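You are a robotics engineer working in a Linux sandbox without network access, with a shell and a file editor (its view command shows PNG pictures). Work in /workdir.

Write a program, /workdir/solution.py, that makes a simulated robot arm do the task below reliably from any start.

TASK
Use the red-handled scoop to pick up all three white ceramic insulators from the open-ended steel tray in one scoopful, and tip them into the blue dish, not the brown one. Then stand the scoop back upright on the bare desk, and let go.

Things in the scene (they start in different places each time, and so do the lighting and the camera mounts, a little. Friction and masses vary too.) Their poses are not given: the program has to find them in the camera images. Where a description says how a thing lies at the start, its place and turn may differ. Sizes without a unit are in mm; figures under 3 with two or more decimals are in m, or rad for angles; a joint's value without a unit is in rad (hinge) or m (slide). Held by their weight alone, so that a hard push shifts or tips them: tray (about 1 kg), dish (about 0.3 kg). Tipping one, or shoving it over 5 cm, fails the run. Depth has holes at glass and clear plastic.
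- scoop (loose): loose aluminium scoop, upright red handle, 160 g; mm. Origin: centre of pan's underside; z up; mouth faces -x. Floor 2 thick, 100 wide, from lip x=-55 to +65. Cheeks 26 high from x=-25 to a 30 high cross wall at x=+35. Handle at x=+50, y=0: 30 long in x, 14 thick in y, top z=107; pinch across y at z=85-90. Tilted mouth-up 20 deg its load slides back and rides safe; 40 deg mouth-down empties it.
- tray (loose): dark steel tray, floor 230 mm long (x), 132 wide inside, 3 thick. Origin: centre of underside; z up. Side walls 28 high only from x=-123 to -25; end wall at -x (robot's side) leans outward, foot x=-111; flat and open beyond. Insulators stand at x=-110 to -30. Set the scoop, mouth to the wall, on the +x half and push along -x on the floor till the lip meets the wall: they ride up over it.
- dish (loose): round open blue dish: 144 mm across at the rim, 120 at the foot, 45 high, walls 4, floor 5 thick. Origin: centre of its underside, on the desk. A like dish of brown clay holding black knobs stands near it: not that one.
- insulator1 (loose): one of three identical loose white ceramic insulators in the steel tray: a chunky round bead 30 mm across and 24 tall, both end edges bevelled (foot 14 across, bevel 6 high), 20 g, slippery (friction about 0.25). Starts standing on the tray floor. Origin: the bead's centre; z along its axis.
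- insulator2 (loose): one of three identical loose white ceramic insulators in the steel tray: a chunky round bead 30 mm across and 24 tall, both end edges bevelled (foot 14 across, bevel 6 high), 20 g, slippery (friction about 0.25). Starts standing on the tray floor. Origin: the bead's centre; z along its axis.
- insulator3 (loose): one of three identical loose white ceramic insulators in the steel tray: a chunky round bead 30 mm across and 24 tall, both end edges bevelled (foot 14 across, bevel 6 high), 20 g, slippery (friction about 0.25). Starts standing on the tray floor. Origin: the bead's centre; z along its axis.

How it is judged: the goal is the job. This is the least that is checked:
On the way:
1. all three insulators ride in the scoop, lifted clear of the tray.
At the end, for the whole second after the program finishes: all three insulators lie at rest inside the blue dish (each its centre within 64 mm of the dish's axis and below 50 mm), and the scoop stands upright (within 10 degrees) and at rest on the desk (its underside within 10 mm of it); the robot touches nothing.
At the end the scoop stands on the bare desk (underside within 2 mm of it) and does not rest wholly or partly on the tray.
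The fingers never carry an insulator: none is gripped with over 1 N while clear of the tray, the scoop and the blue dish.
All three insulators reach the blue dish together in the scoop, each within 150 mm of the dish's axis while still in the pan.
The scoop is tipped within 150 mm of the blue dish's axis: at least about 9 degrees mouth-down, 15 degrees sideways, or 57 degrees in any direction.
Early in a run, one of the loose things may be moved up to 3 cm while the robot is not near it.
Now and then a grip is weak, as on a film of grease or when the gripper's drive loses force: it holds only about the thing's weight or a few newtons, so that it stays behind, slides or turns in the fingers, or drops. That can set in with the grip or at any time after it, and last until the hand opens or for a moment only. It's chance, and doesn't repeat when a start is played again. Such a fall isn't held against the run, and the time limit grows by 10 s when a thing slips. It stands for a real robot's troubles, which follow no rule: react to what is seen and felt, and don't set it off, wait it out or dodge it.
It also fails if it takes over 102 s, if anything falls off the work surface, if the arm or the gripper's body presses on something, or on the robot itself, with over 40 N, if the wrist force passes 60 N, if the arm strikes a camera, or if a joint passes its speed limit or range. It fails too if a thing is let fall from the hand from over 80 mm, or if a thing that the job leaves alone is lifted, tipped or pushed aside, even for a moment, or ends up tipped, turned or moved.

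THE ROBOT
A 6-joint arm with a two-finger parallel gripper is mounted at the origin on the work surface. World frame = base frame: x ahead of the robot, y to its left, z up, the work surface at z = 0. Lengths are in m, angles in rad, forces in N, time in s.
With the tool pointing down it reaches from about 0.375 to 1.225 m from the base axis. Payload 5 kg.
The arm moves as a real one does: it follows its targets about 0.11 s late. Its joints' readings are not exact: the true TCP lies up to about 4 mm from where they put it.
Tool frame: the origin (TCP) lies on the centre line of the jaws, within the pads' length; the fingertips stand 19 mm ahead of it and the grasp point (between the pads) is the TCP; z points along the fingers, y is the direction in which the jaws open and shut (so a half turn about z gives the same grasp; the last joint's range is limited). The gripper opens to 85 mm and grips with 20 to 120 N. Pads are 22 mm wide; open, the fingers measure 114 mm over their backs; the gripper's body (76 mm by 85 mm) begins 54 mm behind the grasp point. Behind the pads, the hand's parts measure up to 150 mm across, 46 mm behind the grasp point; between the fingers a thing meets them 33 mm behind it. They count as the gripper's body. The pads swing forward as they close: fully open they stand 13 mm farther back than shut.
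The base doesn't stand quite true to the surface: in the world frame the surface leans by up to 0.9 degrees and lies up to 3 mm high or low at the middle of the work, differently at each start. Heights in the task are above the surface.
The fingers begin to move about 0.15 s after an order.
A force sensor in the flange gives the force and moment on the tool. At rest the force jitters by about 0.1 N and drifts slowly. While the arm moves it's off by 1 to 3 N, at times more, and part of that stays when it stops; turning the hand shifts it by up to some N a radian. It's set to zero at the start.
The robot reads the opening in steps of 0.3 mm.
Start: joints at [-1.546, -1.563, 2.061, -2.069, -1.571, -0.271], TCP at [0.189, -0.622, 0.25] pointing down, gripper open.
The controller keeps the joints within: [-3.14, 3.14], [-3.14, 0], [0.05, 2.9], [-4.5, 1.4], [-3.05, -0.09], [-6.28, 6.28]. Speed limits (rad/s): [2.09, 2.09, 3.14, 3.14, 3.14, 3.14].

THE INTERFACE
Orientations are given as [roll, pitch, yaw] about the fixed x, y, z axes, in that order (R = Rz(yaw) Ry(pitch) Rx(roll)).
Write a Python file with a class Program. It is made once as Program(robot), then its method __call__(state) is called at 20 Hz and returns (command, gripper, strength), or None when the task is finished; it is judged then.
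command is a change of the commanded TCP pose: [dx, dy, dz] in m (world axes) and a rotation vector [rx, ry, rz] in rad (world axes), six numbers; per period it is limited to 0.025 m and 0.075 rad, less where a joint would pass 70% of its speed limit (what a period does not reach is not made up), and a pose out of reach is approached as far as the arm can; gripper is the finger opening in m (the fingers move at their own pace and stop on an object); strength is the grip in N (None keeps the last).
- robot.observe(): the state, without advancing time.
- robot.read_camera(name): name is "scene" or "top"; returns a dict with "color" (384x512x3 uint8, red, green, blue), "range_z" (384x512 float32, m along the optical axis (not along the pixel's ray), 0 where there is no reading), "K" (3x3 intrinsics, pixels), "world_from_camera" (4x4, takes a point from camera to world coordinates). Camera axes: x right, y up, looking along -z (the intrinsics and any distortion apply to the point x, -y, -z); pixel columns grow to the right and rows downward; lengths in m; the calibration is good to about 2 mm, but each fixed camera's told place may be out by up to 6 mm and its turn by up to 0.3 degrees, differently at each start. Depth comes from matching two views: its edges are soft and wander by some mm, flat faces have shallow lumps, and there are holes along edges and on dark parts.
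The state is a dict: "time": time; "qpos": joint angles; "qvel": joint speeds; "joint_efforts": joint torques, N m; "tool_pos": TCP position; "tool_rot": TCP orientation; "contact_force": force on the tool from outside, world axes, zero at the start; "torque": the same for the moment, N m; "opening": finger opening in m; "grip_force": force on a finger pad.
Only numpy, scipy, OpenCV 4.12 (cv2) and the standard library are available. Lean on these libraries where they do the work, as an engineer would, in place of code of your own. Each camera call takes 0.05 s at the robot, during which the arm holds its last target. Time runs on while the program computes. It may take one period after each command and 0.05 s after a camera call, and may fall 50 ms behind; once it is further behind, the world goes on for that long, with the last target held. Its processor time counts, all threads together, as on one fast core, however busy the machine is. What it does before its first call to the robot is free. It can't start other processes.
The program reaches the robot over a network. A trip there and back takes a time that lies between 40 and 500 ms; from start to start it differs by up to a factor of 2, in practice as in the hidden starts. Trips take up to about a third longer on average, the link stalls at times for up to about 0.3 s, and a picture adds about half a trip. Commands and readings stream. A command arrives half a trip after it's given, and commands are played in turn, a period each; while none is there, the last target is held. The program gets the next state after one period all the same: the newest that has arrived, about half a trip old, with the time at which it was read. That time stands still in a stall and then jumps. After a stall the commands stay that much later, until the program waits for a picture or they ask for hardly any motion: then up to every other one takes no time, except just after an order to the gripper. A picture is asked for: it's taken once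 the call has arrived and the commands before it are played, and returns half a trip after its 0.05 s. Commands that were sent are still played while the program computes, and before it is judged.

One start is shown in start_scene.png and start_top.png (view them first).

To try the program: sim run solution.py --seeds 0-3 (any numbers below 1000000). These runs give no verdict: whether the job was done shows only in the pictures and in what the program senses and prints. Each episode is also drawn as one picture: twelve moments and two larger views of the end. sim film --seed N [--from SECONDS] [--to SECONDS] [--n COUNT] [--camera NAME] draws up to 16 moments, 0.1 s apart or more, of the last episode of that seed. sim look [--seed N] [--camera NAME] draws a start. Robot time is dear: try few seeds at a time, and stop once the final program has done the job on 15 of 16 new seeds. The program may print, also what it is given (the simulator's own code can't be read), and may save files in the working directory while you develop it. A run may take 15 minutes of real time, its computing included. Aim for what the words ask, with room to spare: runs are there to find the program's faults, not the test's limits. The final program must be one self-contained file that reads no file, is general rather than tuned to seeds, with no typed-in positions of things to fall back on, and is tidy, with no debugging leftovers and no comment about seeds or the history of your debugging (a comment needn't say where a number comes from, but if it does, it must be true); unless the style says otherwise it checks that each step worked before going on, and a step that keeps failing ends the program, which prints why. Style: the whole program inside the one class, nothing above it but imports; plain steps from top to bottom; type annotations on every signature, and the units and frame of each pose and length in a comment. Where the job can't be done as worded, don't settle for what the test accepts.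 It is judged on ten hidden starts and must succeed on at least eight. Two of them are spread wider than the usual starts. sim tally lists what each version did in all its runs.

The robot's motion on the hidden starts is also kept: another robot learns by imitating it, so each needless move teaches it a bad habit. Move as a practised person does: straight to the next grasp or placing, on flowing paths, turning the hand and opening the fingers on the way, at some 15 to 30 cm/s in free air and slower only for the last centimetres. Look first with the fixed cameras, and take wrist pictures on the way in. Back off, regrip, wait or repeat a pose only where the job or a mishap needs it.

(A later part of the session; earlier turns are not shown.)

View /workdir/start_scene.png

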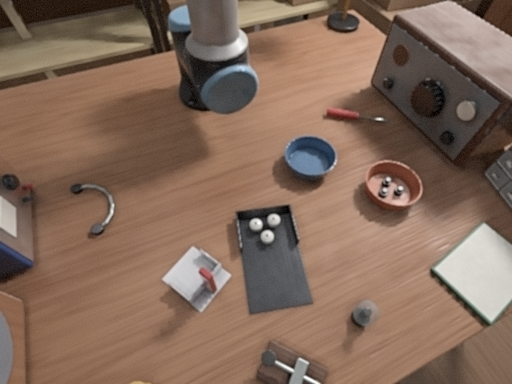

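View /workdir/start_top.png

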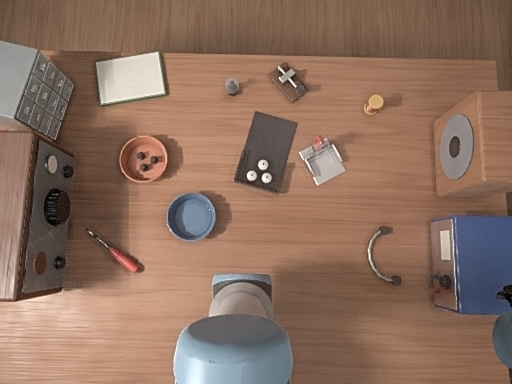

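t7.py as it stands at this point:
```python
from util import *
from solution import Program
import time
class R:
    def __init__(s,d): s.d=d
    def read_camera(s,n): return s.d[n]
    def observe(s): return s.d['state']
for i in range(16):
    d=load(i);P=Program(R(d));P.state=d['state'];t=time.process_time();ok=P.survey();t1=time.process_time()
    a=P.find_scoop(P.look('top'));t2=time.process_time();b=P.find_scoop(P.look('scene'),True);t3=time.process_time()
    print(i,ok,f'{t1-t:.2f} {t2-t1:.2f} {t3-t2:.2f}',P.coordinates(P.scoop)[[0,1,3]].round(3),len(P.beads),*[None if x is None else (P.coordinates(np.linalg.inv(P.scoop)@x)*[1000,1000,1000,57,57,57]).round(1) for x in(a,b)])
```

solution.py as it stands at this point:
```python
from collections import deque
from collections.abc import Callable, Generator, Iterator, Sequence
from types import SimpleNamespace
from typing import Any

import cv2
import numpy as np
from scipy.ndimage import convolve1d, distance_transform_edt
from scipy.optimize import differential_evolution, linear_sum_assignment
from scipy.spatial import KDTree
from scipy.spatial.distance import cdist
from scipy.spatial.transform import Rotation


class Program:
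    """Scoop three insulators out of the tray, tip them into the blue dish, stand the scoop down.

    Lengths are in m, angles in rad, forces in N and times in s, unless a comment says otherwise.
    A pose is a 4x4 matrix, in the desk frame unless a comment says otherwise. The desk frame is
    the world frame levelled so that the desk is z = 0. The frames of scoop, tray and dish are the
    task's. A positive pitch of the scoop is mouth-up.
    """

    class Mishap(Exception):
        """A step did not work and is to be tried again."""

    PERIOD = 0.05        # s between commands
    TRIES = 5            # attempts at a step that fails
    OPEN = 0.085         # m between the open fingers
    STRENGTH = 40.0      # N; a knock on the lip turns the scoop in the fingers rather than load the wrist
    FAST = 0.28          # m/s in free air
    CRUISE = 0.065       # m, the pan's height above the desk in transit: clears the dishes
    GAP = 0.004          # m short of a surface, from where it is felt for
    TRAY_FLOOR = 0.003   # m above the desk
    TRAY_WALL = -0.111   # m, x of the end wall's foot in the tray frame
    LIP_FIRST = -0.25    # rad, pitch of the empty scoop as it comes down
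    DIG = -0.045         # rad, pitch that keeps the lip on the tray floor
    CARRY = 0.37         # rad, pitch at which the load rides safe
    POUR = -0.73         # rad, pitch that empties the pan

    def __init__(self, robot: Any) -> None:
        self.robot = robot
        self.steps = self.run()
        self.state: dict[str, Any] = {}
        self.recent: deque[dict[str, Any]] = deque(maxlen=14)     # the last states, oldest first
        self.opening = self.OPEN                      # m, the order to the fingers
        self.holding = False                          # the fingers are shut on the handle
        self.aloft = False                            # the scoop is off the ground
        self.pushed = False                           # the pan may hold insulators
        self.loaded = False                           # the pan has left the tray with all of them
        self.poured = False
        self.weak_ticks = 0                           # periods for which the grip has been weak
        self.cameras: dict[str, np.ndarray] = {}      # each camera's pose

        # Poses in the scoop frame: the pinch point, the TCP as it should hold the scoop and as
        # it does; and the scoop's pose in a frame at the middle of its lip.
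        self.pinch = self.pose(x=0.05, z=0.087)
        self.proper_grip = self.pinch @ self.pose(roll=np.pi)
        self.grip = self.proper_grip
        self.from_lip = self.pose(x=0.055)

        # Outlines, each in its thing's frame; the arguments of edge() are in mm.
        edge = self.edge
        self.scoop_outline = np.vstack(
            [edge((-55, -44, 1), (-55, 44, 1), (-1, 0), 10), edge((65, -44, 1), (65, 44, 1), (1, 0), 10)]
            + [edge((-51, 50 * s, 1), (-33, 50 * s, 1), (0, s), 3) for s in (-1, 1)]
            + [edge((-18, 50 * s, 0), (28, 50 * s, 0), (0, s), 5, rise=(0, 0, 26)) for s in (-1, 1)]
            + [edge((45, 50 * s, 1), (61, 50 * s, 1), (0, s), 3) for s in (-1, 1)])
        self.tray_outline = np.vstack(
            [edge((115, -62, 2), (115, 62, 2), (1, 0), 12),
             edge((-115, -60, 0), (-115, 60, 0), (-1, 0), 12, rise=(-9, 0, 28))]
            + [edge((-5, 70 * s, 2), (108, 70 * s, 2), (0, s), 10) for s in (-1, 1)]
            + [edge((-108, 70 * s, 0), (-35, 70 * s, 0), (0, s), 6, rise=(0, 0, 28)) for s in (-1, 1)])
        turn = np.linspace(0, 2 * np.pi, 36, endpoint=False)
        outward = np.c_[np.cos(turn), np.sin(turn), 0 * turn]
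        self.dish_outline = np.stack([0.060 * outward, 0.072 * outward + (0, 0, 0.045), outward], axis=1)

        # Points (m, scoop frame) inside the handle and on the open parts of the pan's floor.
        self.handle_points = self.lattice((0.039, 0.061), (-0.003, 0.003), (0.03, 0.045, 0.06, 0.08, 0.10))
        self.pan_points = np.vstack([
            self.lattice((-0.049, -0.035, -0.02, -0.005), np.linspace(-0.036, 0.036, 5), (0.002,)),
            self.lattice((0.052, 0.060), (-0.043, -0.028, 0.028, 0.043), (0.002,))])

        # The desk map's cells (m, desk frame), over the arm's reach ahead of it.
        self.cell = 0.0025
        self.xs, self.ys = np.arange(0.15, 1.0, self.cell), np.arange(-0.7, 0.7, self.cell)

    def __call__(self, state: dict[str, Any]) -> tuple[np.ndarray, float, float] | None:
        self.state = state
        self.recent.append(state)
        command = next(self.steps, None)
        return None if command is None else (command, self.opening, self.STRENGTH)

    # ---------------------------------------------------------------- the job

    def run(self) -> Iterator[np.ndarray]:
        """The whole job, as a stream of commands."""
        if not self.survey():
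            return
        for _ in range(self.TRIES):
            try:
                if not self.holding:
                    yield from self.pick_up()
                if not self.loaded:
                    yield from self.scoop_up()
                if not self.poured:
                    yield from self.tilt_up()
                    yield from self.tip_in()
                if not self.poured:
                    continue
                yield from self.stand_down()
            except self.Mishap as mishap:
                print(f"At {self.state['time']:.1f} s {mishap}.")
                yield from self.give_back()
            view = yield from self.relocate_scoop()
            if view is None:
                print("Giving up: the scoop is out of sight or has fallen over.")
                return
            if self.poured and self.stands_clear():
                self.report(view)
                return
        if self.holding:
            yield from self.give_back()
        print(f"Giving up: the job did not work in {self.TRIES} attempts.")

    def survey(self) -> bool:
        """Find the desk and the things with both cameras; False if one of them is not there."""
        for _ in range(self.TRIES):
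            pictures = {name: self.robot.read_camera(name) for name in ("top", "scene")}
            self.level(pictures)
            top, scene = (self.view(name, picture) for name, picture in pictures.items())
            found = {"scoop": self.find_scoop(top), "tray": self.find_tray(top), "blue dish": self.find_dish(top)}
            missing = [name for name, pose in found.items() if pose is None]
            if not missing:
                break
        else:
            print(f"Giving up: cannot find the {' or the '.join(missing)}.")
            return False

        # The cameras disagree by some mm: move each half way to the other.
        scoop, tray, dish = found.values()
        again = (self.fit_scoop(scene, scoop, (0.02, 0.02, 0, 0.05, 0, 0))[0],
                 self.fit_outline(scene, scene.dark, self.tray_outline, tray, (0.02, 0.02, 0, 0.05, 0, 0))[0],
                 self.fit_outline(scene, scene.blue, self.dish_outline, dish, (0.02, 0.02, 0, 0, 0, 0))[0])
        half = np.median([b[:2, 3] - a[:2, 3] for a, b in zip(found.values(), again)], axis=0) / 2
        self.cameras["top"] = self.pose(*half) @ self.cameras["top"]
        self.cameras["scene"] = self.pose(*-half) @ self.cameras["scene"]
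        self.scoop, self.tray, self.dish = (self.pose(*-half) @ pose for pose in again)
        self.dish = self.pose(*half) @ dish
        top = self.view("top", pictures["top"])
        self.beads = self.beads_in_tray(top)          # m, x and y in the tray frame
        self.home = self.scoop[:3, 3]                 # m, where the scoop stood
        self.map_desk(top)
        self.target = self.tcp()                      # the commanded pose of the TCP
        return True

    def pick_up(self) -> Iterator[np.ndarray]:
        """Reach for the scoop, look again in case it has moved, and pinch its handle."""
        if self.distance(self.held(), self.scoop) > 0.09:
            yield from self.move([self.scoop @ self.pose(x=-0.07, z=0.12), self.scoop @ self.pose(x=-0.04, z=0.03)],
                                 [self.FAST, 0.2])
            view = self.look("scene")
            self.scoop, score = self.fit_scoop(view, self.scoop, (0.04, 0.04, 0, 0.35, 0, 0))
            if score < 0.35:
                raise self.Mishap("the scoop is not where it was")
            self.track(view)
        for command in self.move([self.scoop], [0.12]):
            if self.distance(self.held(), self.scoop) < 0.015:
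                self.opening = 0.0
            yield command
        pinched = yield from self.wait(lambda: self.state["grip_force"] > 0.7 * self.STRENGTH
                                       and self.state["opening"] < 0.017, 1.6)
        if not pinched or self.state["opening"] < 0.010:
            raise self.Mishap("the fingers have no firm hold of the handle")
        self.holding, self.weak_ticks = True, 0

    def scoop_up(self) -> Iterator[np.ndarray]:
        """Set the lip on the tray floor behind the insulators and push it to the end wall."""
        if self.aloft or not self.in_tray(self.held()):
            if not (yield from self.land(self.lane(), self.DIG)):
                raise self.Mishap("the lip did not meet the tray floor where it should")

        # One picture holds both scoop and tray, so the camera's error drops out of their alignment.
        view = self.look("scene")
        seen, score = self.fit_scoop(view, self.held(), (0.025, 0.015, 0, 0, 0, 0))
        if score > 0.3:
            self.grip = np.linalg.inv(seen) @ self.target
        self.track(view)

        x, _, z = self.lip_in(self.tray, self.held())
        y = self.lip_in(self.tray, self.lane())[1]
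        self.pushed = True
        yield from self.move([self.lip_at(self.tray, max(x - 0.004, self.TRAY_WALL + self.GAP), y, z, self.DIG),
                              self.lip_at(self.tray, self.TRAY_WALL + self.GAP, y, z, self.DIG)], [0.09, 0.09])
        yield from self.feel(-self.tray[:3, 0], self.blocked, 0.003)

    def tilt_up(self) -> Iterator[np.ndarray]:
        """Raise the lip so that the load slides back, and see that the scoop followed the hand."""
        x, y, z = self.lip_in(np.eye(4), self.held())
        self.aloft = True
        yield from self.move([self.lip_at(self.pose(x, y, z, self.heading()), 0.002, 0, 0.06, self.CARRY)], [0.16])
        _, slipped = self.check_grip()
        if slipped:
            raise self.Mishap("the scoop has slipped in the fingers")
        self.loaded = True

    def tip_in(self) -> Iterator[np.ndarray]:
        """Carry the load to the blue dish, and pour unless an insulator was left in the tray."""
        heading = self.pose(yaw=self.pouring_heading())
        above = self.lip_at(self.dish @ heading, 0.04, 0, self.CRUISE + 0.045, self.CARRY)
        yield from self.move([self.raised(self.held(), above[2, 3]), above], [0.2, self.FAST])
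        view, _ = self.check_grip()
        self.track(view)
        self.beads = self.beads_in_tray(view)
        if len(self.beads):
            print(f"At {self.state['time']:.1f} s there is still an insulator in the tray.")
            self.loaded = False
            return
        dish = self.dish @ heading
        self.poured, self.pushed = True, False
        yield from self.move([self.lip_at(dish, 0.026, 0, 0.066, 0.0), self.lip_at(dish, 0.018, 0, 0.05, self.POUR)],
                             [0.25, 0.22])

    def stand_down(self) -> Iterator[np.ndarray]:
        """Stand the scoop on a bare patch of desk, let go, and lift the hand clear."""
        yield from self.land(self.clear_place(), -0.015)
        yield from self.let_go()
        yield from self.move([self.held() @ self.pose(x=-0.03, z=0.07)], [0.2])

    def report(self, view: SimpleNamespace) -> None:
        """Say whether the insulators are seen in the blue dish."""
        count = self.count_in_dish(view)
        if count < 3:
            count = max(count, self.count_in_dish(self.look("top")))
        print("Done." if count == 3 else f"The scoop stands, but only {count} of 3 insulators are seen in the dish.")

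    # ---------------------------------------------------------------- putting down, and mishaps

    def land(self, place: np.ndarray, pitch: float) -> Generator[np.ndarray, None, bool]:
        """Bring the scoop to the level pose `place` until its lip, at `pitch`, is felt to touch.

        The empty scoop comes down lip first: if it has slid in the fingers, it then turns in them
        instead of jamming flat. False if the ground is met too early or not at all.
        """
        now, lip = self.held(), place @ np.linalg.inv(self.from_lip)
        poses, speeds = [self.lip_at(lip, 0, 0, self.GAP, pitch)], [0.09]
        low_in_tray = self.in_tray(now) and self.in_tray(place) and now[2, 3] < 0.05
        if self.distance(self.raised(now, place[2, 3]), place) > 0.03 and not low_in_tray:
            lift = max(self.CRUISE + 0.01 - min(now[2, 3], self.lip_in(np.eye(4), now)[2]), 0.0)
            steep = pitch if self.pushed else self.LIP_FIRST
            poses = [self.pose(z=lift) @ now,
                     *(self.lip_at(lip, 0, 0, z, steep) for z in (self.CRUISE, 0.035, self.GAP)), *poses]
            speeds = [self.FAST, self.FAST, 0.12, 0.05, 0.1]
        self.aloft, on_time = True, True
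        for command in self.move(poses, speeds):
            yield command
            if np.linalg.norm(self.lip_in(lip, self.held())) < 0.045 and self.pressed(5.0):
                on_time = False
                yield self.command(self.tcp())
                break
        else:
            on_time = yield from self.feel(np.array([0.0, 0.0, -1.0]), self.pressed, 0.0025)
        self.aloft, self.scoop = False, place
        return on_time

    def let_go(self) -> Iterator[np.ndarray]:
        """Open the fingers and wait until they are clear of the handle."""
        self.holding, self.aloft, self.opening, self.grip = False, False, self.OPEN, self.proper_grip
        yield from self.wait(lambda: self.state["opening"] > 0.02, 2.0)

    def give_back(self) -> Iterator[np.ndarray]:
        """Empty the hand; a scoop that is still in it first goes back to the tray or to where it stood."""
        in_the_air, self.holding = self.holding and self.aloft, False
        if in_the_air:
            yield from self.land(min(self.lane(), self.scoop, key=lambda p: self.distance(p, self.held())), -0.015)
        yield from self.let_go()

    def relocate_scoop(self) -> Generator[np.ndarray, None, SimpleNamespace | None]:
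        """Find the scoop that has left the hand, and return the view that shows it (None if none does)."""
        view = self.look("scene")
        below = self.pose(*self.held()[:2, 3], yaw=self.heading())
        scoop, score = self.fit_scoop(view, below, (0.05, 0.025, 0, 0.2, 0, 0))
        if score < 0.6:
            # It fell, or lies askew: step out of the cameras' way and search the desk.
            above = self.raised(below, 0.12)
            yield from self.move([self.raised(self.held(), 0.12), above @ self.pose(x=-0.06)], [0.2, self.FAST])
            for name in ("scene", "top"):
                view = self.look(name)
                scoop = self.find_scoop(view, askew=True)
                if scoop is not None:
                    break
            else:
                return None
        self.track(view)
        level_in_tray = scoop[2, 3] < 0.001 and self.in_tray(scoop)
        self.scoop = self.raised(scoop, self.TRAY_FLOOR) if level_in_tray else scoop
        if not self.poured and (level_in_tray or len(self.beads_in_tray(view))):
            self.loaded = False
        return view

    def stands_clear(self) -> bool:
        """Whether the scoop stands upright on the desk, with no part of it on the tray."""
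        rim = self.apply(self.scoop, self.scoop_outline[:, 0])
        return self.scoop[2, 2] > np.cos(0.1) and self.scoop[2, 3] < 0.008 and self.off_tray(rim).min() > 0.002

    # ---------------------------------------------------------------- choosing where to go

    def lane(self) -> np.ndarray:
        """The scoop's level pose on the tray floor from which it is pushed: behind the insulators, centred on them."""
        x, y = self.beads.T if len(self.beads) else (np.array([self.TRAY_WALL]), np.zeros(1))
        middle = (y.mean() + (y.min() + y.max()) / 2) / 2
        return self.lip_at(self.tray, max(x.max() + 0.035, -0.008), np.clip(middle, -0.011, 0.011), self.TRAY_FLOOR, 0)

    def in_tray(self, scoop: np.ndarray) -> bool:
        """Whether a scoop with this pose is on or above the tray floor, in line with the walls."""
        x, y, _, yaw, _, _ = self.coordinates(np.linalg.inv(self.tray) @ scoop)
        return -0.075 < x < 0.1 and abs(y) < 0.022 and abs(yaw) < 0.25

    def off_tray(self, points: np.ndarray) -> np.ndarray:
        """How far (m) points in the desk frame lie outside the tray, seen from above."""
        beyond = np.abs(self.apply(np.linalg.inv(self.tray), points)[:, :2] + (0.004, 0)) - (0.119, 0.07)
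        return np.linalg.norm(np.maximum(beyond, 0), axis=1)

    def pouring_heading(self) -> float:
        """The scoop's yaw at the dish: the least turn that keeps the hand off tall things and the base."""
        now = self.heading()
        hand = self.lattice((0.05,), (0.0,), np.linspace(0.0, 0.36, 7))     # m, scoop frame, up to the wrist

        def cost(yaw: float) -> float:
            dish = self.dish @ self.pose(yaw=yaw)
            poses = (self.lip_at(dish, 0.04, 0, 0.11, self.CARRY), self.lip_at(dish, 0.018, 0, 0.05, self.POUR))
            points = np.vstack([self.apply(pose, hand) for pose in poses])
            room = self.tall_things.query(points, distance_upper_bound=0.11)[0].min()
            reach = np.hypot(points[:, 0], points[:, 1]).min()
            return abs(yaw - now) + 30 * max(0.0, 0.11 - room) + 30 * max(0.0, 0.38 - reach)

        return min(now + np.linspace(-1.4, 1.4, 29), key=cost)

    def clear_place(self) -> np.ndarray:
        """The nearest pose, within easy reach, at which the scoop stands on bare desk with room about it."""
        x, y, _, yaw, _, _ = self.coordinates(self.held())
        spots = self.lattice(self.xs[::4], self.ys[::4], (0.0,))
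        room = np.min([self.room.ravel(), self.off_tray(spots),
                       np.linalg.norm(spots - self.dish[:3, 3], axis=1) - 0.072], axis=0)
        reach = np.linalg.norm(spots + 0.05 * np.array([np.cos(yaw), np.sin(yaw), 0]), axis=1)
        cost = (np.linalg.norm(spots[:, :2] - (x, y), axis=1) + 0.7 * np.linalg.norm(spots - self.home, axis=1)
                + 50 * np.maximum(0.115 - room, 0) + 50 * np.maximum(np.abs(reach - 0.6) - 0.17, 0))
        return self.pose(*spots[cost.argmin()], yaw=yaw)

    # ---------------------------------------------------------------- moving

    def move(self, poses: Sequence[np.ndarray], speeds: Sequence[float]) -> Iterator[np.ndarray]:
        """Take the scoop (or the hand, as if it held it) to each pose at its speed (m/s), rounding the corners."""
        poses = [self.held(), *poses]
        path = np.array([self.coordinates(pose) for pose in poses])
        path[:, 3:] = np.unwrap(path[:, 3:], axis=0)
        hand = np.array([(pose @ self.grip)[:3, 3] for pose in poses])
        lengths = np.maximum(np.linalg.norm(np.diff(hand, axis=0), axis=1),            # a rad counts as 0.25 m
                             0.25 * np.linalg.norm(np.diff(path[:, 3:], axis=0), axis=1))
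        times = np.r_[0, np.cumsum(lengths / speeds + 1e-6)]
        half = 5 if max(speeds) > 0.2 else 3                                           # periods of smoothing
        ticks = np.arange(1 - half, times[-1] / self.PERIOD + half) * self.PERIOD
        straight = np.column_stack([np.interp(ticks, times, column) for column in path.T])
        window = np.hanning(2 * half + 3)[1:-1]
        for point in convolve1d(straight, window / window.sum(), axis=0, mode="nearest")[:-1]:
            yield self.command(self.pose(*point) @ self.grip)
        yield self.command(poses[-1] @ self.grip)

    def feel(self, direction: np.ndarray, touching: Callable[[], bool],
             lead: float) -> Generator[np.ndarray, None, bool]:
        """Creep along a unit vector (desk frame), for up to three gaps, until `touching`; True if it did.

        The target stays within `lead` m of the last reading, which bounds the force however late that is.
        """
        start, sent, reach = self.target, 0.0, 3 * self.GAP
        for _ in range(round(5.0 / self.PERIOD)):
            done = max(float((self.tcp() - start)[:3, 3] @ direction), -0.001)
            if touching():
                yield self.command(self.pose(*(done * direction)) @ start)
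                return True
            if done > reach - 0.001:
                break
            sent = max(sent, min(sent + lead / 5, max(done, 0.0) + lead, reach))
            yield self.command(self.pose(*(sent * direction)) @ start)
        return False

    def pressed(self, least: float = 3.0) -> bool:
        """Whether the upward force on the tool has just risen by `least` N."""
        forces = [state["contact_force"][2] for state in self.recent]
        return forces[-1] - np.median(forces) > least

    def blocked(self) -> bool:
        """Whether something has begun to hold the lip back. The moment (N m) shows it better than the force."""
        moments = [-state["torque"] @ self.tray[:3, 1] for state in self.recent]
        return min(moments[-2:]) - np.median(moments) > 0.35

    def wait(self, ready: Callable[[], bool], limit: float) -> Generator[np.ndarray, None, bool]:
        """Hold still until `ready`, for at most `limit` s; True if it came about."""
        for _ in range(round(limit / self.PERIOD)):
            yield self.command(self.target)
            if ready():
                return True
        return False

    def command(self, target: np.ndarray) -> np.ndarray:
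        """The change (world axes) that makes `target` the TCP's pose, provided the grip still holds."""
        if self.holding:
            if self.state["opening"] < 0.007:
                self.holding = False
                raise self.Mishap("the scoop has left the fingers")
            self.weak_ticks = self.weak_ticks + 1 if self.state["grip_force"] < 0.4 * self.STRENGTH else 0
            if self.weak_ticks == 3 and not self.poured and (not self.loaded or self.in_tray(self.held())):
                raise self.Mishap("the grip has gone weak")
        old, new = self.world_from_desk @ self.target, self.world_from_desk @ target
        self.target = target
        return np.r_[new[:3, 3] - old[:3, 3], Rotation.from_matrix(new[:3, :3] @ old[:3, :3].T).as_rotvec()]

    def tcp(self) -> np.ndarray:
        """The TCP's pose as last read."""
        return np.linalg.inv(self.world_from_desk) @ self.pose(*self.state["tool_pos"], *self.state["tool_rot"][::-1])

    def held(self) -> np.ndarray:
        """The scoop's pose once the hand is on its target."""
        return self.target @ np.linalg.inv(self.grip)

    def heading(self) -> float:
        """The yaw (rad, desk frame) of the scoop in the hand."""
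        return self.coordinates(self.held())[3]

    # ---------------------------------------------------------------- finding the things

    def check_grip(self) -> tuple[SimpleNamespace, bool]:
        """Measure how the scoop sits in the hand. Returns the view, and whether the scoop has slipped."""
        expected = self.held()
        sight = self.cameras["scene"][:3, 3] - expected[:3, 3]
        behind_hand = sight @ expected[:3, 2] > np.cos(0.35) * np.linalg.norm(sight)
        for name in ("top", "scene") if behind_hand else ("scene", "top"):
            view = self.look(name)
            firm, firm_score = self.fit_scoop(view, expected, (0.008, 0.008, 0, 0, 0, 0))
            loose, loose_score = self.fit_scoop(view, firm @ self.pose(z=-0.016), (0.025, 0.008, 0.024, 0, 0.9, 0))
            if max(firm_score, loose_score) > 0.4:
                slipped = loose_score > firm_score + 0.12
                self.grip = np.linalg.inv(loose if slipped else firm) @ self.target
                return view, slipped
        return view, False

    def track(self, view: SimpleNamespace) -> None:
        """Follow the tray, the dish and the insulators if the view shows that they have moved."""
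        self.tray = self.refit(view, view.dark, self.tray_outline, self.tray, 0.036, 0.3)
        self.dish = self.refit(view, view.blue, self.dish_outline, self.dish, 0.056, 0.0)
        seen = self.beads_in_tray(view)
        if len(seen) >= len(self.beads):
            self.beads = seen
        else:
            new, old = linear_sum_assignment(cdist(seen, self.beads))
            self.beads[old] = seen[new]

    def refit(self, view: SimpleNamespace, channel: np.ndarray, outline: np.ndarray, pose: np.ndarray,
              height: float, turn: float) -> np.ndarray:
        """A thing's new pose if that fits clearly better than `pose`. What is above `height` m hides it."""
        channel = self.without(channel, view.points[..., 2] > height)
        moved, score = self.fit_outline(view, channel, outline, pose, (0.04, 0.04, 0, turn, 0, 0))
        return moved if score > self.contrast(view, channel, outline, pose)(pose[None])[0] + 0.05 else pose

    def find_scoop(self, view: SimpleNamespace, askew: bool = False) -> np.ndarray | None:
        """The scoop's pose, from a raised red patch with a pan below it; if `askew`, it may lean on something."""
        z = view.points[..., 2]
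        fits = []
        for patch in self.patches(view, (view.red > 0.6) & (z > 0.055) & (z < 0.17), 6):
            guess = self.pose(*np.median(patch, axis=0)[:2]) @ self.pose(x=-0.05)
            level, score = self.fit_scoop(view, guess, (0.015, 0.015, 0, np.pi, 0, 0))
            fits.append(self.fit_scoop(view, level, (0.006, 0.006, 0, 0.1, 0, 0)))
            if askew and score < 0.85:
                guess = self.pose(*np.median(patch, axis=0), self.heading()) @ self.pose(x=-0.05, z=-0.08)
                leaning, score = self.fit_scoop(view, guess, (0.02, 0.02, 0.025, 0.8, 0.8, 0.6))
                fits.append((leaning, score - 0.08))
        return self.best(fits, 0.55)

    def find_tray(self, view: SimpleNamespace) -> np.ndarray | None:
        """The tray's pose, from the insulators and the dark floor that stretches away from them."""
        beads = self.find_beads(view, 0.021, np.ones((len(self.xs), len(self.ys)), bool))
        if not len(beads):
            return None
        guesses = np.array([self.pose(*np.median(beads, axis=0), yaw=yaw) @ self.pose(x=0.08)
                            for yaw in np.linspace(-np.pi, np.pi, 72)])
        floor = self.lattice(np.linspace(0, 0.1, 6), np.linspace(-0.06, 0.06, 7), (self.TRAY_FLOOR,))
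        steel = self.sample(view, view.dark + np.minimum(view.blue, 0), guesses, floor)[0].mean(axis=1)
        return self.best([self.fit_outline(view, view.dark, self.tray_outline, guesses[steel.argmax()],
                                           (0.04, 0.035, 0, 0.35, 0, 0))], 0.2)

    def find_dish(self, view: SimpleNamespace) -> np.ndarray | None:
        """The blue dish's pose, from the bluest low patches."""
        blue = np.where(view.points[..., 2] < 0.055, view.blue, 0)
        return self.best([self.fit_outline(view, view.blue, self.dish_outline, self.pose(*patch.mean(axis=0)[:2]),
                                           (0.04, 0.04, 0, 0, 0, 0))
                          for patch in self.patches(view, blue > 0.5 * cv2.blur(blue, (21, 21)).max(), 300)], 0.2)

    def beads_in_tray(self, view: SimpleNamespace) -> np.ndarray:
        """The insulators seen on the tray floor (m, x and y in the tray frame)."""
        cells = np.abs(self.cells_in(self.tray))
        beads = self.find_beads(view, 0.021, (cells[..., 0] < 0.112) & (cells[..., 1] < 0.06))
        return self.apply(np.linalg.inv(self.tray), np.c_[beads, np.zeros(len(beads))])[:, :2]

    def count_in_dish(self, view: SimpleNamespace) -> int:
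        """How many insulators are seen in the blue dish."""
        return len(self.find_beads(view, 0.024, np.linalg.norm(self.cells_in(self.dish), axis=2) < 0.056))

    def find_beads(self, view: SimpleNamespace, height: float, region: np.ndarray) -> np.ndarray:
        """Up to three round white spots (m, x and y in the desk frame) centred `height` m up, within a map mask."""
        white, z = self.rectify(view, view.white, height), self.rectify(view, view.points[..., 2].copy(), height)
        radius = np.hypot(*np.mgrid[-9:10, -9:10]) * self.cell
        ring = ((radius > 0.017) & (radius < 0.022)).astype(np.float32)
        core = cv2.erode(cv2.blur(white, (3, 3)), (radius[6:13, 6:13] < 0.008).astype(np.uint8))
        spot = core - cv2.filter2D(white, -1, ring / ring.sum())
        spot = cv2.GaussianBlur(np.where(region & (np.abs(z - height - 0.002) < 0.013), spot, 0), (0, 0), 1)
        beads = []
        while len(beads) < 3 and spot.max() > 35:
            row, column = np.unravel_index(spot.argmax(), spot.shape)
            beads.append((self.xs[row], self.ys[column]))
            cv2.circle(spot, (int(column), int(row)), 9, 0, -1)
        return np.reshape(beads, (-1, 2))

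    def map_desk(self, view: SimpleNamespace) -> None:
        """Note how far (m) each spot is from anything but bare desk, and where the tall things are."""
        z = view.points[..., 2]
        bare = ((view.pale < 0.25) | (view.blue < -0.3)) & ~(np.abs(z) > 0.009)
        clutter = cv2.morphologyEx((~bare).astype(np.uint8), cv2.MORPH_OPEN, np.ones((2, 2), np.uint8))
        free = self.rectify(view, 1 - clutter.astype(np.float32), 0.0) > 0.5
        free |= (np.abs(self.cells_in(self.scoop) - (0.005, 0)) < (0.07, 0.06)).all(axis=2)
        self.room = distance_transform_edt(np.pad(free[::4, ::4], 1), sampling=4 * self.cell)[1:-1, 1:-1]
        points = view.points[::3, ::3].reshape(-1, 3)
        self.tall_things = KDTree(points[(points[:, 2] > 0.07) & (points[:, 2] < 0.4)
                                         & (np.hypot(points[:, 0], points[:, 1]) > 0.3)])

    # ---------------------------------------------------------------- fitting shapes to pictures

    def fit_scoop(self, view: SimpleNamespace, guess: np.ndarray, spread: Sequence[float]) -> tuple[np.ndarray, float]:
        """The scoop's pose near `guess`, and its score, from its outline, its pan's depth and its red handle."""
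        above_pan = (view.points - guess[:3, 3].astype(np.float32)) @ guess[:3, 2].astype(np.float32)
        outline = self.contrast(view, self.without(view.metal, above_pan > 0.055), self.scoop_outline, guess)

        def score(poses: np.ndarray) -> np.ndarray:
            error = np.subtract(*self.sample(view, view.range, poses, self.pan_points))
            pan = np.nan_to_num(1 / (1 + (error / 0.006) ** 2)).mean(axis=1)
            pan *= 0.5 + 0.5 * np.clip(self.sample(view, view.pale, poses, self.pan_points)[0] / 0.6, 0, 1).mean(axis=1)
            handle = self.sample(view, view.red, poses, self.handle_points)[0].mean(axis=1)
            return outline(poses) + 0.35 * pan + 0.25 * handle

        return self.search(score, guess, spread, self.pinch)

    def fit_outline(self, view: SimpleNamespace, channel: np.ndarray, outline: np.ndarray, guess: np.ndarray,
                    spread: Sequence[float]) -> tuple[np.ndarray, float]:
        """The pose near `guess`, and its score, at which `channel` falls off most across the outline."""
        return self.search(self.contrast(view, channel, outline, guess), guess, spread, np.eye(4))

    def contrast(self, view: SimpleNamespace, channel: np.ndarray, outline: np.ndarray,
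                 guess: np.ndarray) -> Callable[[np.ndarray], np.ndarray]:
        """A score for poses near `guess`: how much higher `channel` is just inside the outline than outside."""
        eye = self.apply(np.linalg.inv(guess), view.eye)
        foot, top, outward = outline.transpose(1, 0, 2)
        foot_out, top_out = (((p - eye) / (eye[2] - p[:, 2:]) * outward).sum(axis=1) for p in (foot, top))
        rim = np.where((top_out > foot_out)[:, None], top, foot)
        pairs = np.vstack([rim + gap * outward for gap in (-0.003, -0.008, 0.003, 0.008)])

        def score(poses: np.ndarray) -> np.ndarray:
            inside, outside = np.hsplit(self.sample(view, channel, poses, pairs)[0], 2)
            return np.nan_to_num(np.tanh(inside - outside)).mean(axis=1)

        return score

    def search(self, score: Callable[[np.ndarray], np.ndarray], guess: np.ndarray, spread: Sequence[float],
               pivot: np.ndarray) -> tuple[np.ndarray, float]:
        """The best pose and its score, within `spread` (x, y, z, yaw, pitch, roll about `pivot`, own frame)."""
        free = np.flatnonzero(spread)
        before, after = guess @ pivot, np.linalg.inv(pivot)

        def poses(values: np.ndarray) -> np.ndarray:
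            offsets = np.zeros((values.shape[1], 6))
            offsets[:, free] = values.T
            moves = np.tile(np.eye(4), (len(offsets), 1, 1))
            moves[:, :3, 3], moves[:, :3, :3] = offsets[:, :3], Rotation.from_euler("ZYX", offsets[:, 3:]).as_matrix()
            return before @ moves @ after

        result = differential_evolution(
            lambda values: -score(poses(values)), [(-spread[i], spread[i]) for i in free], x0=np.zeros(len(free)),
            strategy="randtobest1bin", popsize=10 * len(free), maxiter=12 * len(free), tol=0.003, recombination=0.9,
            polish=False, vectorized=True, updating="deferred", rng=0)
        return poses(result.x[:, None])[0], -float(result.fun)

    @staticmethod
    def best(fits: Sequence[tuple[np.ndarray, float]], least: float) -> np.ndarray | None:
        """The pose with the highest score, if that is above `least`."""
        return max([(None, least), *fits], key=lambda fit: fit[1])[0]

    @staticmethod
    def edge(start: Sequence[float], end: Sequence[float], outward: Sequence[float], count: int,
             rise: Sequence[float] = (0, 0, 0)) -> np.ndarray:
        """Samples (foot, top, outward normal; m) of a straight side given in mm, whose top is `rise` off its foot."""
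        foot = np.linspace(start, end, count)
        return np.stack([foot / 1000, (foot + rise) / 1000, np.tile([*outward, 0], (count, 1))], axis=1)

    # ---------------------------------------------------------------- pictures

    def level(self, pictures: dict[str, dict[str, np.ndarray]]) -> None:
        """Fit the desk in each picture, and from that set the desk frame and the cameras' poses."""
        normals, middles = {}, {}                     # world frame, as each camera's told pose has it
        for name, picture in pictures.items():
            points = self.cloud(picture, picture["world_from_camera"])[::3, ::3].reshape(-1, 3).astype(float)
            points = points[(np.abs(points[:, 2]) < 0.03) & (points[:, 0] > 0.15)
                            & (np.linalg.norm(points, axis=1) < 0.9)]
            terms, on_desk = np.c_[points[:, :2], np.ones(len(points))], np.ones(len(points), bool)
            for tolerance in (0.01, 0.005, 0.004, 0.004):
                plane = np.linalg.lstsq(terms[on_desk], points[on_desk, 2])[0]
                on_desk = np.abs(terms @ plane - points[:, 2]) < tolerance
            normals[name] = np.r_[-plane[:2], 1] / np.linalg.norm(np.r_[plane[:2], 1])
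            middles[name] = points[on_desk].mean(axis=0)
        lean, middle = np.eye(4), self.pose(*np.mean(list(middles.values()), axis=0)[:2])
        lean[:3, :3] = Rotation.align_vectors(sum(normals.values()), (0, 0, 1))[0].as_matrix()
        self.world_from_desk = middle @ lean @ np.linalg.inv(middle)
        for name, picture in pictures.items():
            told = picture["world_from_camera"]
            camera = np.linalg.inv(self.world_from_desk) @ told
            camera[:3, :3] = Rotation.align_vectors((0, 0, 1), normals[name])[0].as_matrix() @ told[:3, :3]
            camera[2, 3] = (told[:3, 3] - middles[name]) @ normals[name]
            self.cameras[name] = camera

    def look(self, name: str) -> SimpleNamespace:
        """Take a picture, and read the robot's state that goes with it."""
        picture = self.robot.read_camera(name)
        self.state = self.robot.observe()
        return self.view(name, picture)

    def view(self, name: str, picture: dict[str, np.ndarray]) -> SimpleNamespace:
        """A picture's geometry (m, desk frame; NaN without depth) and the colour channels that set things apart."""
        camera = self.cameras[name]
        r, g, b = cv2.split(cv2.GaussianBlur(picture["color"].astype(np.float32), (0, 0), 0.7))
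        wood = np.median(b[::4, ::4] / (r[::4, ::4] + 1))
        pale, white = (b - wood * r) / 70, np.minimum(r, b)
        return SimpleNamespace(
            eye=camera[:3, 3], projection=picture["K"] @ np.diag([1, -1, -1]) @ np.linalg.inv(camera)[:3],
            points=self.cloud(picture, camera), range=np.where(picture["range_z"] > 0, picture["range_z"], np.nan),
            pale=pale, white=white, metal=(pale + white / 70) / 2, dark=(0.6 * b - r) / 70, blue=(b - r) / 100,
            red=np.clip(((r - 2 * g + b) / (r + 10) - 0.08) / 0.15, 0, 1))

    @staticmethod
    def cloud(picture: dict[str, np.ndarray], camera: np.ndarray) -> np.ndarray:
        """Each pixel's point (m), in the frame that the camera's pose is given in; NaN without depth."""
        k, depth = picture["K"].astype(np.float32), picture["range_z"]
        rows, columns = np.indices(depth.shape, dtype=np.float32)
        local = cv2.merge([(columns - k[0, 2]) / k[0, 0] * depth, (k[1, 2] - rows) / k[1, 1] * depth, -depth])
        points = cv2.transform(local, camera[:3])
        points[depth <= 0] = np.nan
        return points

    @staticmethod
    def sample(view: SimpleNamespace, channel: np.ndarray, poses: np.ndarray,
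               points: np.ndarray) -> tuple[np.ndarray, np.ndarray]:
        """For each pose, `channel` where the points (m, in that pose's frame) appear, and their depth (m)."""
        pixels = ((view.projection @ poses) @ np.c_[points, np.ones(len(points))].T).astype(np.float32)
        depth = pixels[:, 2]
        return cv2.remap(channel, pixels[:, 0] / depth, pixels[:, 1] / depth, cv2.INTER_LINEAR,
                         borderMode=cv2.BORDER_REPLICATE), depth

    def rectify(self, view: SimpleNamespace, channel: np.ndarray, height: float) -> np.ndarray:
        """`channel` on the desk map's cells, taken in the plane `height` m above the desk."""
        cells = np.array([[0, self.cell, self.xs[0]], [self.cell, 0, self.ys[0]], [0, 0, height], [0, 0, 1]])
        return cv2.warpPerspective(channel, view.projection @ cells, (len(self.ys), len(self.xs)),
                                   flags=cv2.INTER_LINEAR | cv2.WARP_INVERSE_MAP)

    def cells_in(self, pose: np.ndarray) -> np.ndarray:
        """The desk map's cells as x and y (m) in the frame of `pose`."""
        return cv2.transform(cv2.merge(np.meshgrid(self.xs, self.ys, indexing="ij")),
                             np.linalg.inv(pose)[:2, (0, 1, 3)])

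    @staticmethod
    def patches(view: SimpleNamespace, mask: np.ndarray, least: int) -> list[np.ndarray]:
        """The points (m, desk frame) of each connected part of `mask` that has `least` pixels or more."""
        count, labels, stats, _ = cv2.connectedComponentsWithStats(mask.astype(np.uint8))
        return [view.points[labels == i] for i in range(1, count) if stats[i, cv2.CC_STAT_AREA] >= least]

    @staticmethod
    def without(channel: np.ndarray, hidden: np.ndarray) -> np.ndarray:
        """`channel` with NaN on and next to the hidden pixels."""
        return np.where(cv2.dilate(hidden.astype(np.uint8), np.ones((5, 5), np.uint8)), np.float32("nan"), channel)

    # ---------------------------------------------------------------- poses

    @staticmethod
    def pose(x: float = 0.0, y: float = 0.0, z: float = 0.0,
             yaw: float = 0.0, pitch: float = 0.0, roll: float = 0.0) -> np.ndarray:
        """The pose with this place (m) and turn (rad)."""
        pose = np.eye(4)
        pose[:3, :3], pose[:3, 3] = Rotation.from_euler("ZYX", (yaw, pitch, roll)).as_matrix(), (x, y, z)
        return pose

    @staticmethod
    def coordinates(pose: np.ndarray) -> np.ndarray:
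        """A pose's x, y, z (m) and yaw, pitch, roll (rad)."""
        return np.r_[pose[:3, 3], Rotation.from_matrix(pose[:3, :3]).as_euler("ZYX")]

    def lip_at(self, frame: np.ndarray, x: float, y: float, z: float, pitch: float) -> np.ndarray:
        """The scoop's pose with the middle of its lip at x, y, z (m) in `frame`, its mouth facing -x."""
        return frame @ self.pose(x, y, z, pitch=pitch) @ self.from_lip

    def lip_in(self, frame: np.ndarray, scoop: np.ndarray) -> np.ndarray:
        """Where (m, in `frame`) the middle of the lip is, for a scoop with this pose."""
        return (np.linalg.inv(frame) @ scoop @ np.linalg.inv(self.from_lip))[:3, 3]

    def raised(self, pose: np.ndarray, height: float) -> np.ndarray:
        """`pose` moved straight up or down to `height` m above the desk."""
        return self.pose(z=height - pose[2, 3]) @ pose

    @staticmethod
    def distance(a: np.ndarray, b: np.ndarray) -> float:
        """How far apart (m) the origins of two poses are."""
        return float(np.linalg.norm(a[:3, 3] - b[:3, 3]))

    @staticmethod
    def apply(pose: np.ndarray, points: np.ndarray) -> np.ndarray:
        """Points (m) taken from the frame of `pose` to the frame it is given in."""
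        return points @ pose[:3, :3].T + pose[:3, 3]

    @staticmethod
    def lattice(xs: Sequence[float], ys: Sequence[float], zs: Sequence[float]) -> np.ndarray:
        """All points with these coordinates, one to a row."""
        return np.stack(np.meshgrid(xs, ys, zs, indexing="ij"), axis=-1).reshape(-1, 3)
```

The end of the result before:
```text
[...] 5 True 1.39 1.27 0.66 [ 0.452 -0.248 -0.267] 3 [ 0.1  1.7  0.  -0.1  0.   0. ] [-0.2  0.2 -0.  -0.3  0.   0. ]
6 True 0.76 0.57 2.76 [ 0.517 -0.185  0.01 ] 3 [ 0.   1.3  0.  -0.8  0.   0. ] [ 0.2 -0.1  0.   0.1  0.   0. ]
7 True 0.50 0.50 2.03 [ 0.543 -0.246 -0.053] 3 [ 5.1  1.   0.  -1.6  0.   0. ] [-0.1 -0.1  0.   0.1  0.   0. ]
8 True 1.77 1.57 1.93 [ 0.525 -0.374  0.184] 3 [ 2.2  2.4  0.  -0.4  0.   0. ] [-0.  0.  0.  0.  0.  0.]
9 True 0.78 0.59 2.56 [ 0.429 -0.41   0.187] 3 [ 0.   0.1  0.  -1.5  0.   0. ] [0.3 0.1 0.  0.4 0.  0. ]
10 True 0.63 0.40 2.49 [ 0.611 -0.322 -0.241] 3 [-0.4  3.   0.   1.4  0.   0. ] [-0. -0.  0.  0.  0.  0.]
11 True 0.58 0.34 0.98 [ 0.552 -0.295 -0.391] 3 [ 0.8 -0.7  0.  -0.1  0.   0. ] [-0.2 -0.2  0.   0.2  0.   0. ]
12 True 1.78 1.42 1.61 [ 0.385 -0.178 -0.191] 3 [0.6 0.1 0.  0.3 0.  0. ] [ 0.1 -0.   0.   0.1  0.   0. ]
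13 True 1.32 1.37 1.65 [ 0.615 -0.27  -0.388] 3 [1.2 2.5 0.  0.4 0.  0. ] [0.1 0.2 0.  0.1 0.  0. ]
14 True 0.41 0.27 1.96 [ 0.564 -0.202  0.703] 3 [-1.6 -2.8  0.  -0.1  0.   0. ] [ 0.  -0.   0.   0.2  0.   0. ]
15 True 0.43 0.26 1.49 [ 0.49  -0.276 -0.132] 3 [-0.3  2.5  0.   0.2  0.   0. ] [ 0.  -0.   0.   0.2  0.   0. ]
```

```bash
cd /workdir; python3 - <<'E'
s=open('solution.py').read()
i=s.index("        z = view.points[..., 2]\n        fits = []");j=s.index("        return self.best(fits, 0.55)")
s=s[:i]+'''        z = view.points[..., 2]
        metal = view.points[(view.pale > 0.55) & (view.white > 90) & (z < (0.09 if askew else 0.035))]
        fits = []
        for patch in self.patches(view, (view.red > 0.6) & (z > 0.055) & (z < (0.17 if askew else 0.12)), 6):
            handle = np.median(patch, axis=0)
            if np.ptp(patch[:, :2], axis=0).max() > 0.09 or (cdist(metal[:, :2], handle[None, :2]) < 0.1).sum() < 150:
                continue
            rough = self.fit_scoop(view, self.pose(handle[0] - 0.05, handle[1]), (0.015, 0.015, 0, np.pi, 0, 0))[0]
            fits.append(self.fit_scoop(view, rough, (0.006, 0.006, 0, 0.1, 0, 0)))
            if askew and fits[-1][1] < 0.85:
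                guess = self.pose(*handle, self.heading()) @ self.pose(x=-0.05, z=-0.08)
                leaning, score = self.fit_scoop(view, guess, (0.02, 0.02, 0.025, 0.8, 0.8, 0.6))
                fits.append((leaning, score - 0.08))
'''+s[j:]
open('solution.py','w').write(s)
E
OMP_NUM_THREADS=1 python3 t7.py | cut -c1-60; cat > mk.sh <<'E'
(cat solution.py; sed "s/@BOTH@/$1/" wrap.py; cat $2 /dev/null) > dev.py
E
mkdir -p old; mv logs/* old/; sh mk.sh False; sim run dev.py --seeds 3-6
```

```text
0 True 0.20 0.07 0.08 [ 0.485 -0.419 -0.556] 3 [ 1.  -1.5  0
1 True 0.28 0.08 0.08 [ 0.6   -0.309 -0.041] 3 [-0.1 -4.2  0
2 True 0.26 0.08 0.07 [ 0.516 -0.392  0.271] 3 [ 0.7  2.5 -0
3 True 0.26 0.07 0.09 [ 0.44  -0.217 -0.222] 3 [-0.8  3.4  0
4 True 0.30 0.10 0.08 [ 0.413 -0.185  0.607] 3 [-2.  -2.9  0
5 True 0.27 0.07 0.08 [ 0.452 -0.248 -0.267] 3 [ 0.1  1.7  0
6 True 0.24 0.05 0.05 [ 0.517 -0.185  0.01 ] 3 [ 0.   1.3  0
7 True 0.19 0.06 0.05 [ 0.543 -0.246 -0.053] 3 [ 5.1  1.   0
8 True 0.19 0.06 0.05 [ 0.525 -0.374  0.184] 3 [ 2.2  2.4  0
9 True 0.19 0.06 0.07 [ 0.429 -0.41   0.187] 3 [ 0.   0.1  0
10 True 0.19 0.05 0.06 [ 0.611 -0.322 -0.241] 3 [-0.4  3.   
11 True 0.19 0.05 0.04 [ 0.552 -0.295 -0.391] 3 [ 0.8 -0.7  
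12 True 0.20 0.05 0.05 [ 0.385 -0.178 -0.191] 3 [0.6 0.1 0. 
13 True 0.20 0.06 0.05 [ 0.615 -0.27  -0.388] 3 [1.2 2.5 0. 
14 True 0.19 0.05 0.06 [ 0.564 -0.202  0.703] 3 [-1.6 -2.8  
15 True 0.20 0.06 0.05 [ 0.49  -0.276 -0.132] 3 [-0.3  2.5  
seed 3: ran (24.11 s, 0.47 s of it while the program computed)
  peaks (forces smoothed over 0.04 s; joint_speed as a share of its limit): {'wrist_N': 21.37, 'joint_speed': 0.39}
  printed:
    logs/r219015670_14299.pkl
    3.6 pick_up fit 1.05 [ 0.9 -0.1  0.   0.1  0.   0. ]
    9.0 scoop_up/land/feel True after 2.8 mm
    9.4 scoop_up fit 0.62 [ 4.7 -3.4  0.   0.   0.   0. ]
    11.8 scoop_up/feel True after 3.6 mm
    13.1 tilt_up/check_grip scores (0.53, 0.58) grip change [-6.3 -1.2  0.  -0.   0.   0. ]
    15.2 tip_in/check_grip scores (0.8, 0.79) grip change [ 5.1 -0.1 -0.  -0.   0.   0. ]
    20.5 stand_down/land/feel True after 3.2 mm
    22.1 relocate_scoop fit 0.95 [33.7 -0.2  0.  -1.1  0.   0. ]
    The scoop stands, but only 2 of 3 insulators are seen in the dish.
seed 4: ran (24.31 s, 0.67 s of it while the program computed)
  peaks (forces smoothed over 0.04 s; joint_speed as a share of its limit): {'wrist_N': 23.22, 'joint_speed': 0.38}
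  printed:
    logs/r219015501_14300.pkl
    3.8 pick_up fit 1.04 [-0.1  0.9  0.  -0.4  0.   0. ]
    9.1 scoop_up/land/feel True after 3.6 mm
    9.4 scoop_up fit 0.64 [ 1.1 -2.1  0.   0.   0.   0. ]
    11.8 scoop_up/feel True after 4.7 mm
    13.0 tilt_up/check_grip scores (0.8, 0.81) grip change [-2.   0.3 -0.   0.   0.  -0. ]
    15.6 tip_in/check_grip scores (0.71, 0.73) grip change [ 5.2 -2.7  0.   0.   0.   0. ]
    21.1 stand_down/land/feel True after 4.9 mm
    22.5 relocate_scoop fit 1.00 [32.7  0.5  0.  -1.4  0.   0. ]
    The scoop stands, but only 0 of 3 insulators are seen in the dish.
seed 5: ran (25.62 s, 0.63 s of it while the program computed)
  peaks (forces smoothed over 0.04 s; joint_speed as a share of its limit): {'wrist_N': 22.04, 'joint_speed': 0.42}
  printed:
    logs/r219015534_14301.pkl
    4.3 pick_up fit 1.22 [ 18.7 -13.6   0.   -0.2   0.    0. ]
    9.6 scoop_up/land/feel True after 3.8 mm
    10.1 scoop_up fit 0.61 [ 0.9 -4.3  0.   0.   0.   0. ]
    12.5 scoop_up/feel True after 4.4 mm
    13.9 tilt_up/check_grip scores (0.67, 0.66) grip change [-3.2  1.8 -0.  -0.   0.   0. ]
    16.4 tip_in/check_grip scores (0.79, 0.76) grip change [ 6.4 -2.4  0.  -0.   0.  -0. ]
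    22.0 stand_down/land/feel True after 4.7 mm
    23.6 relocate_scoop fit 0.87 [33.8 -1.7  0.  -1.9  0.   0. ]
    The scoop stands, but only 1 of 3 insulators are seen in the dish.
seed 6: ran (25.34 s, 0.82 s of it while the program computed)
  peaks (forces smoothed over 0.04 s; joint_speed as a share of its limit): {'wrist_N': 17.12, 'joint_speed': 0.36}
  printed:
    logs/r219015608_14298.pkl
    3.8 pick_up fit 0.94 [ 0.9 -0.2  0.   0.6  0.   0. ]
    At 7.6 s the lip did not meet the tray floor where it should.
    8.4 relocate_scoop fit 0.66 [-2.6  0.3  0.   2.2  0.   0. ]
    10.1 scoop_up fit 0.50 [ 0.4 -2.8  0.   0.   0.   0. ]
    12.6 scoop_up/feel True after 4.0 mm
    13.9 tilt_up/check_grip scores (0.9, 0.92) grip change [-2.5 -1.   0.  -0.   0.   0. ]
    16.6 tip_in/check_grip scores (0.66, 0.68) grip change [ 1.2 -1.3  0.  -0.   0.   0. ]
    22.3 stand_down/land/feel True after 4.2 mm
    23.8 relocate_scoop fit 0.96 [27.3  0.9  0.   0.1  0.   0. ]
    Done.
seed 3 drawn, picture: /workdir/pics/film_28_3.png
seed 4 drawn, picture: /workdir/pics/film_28_4.png
seed 5 drawn, picture: /workdir/pics/film_28_5.png
seed 6 drawn, picture: /workdir/pics/film_28_6.png
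4 run
```

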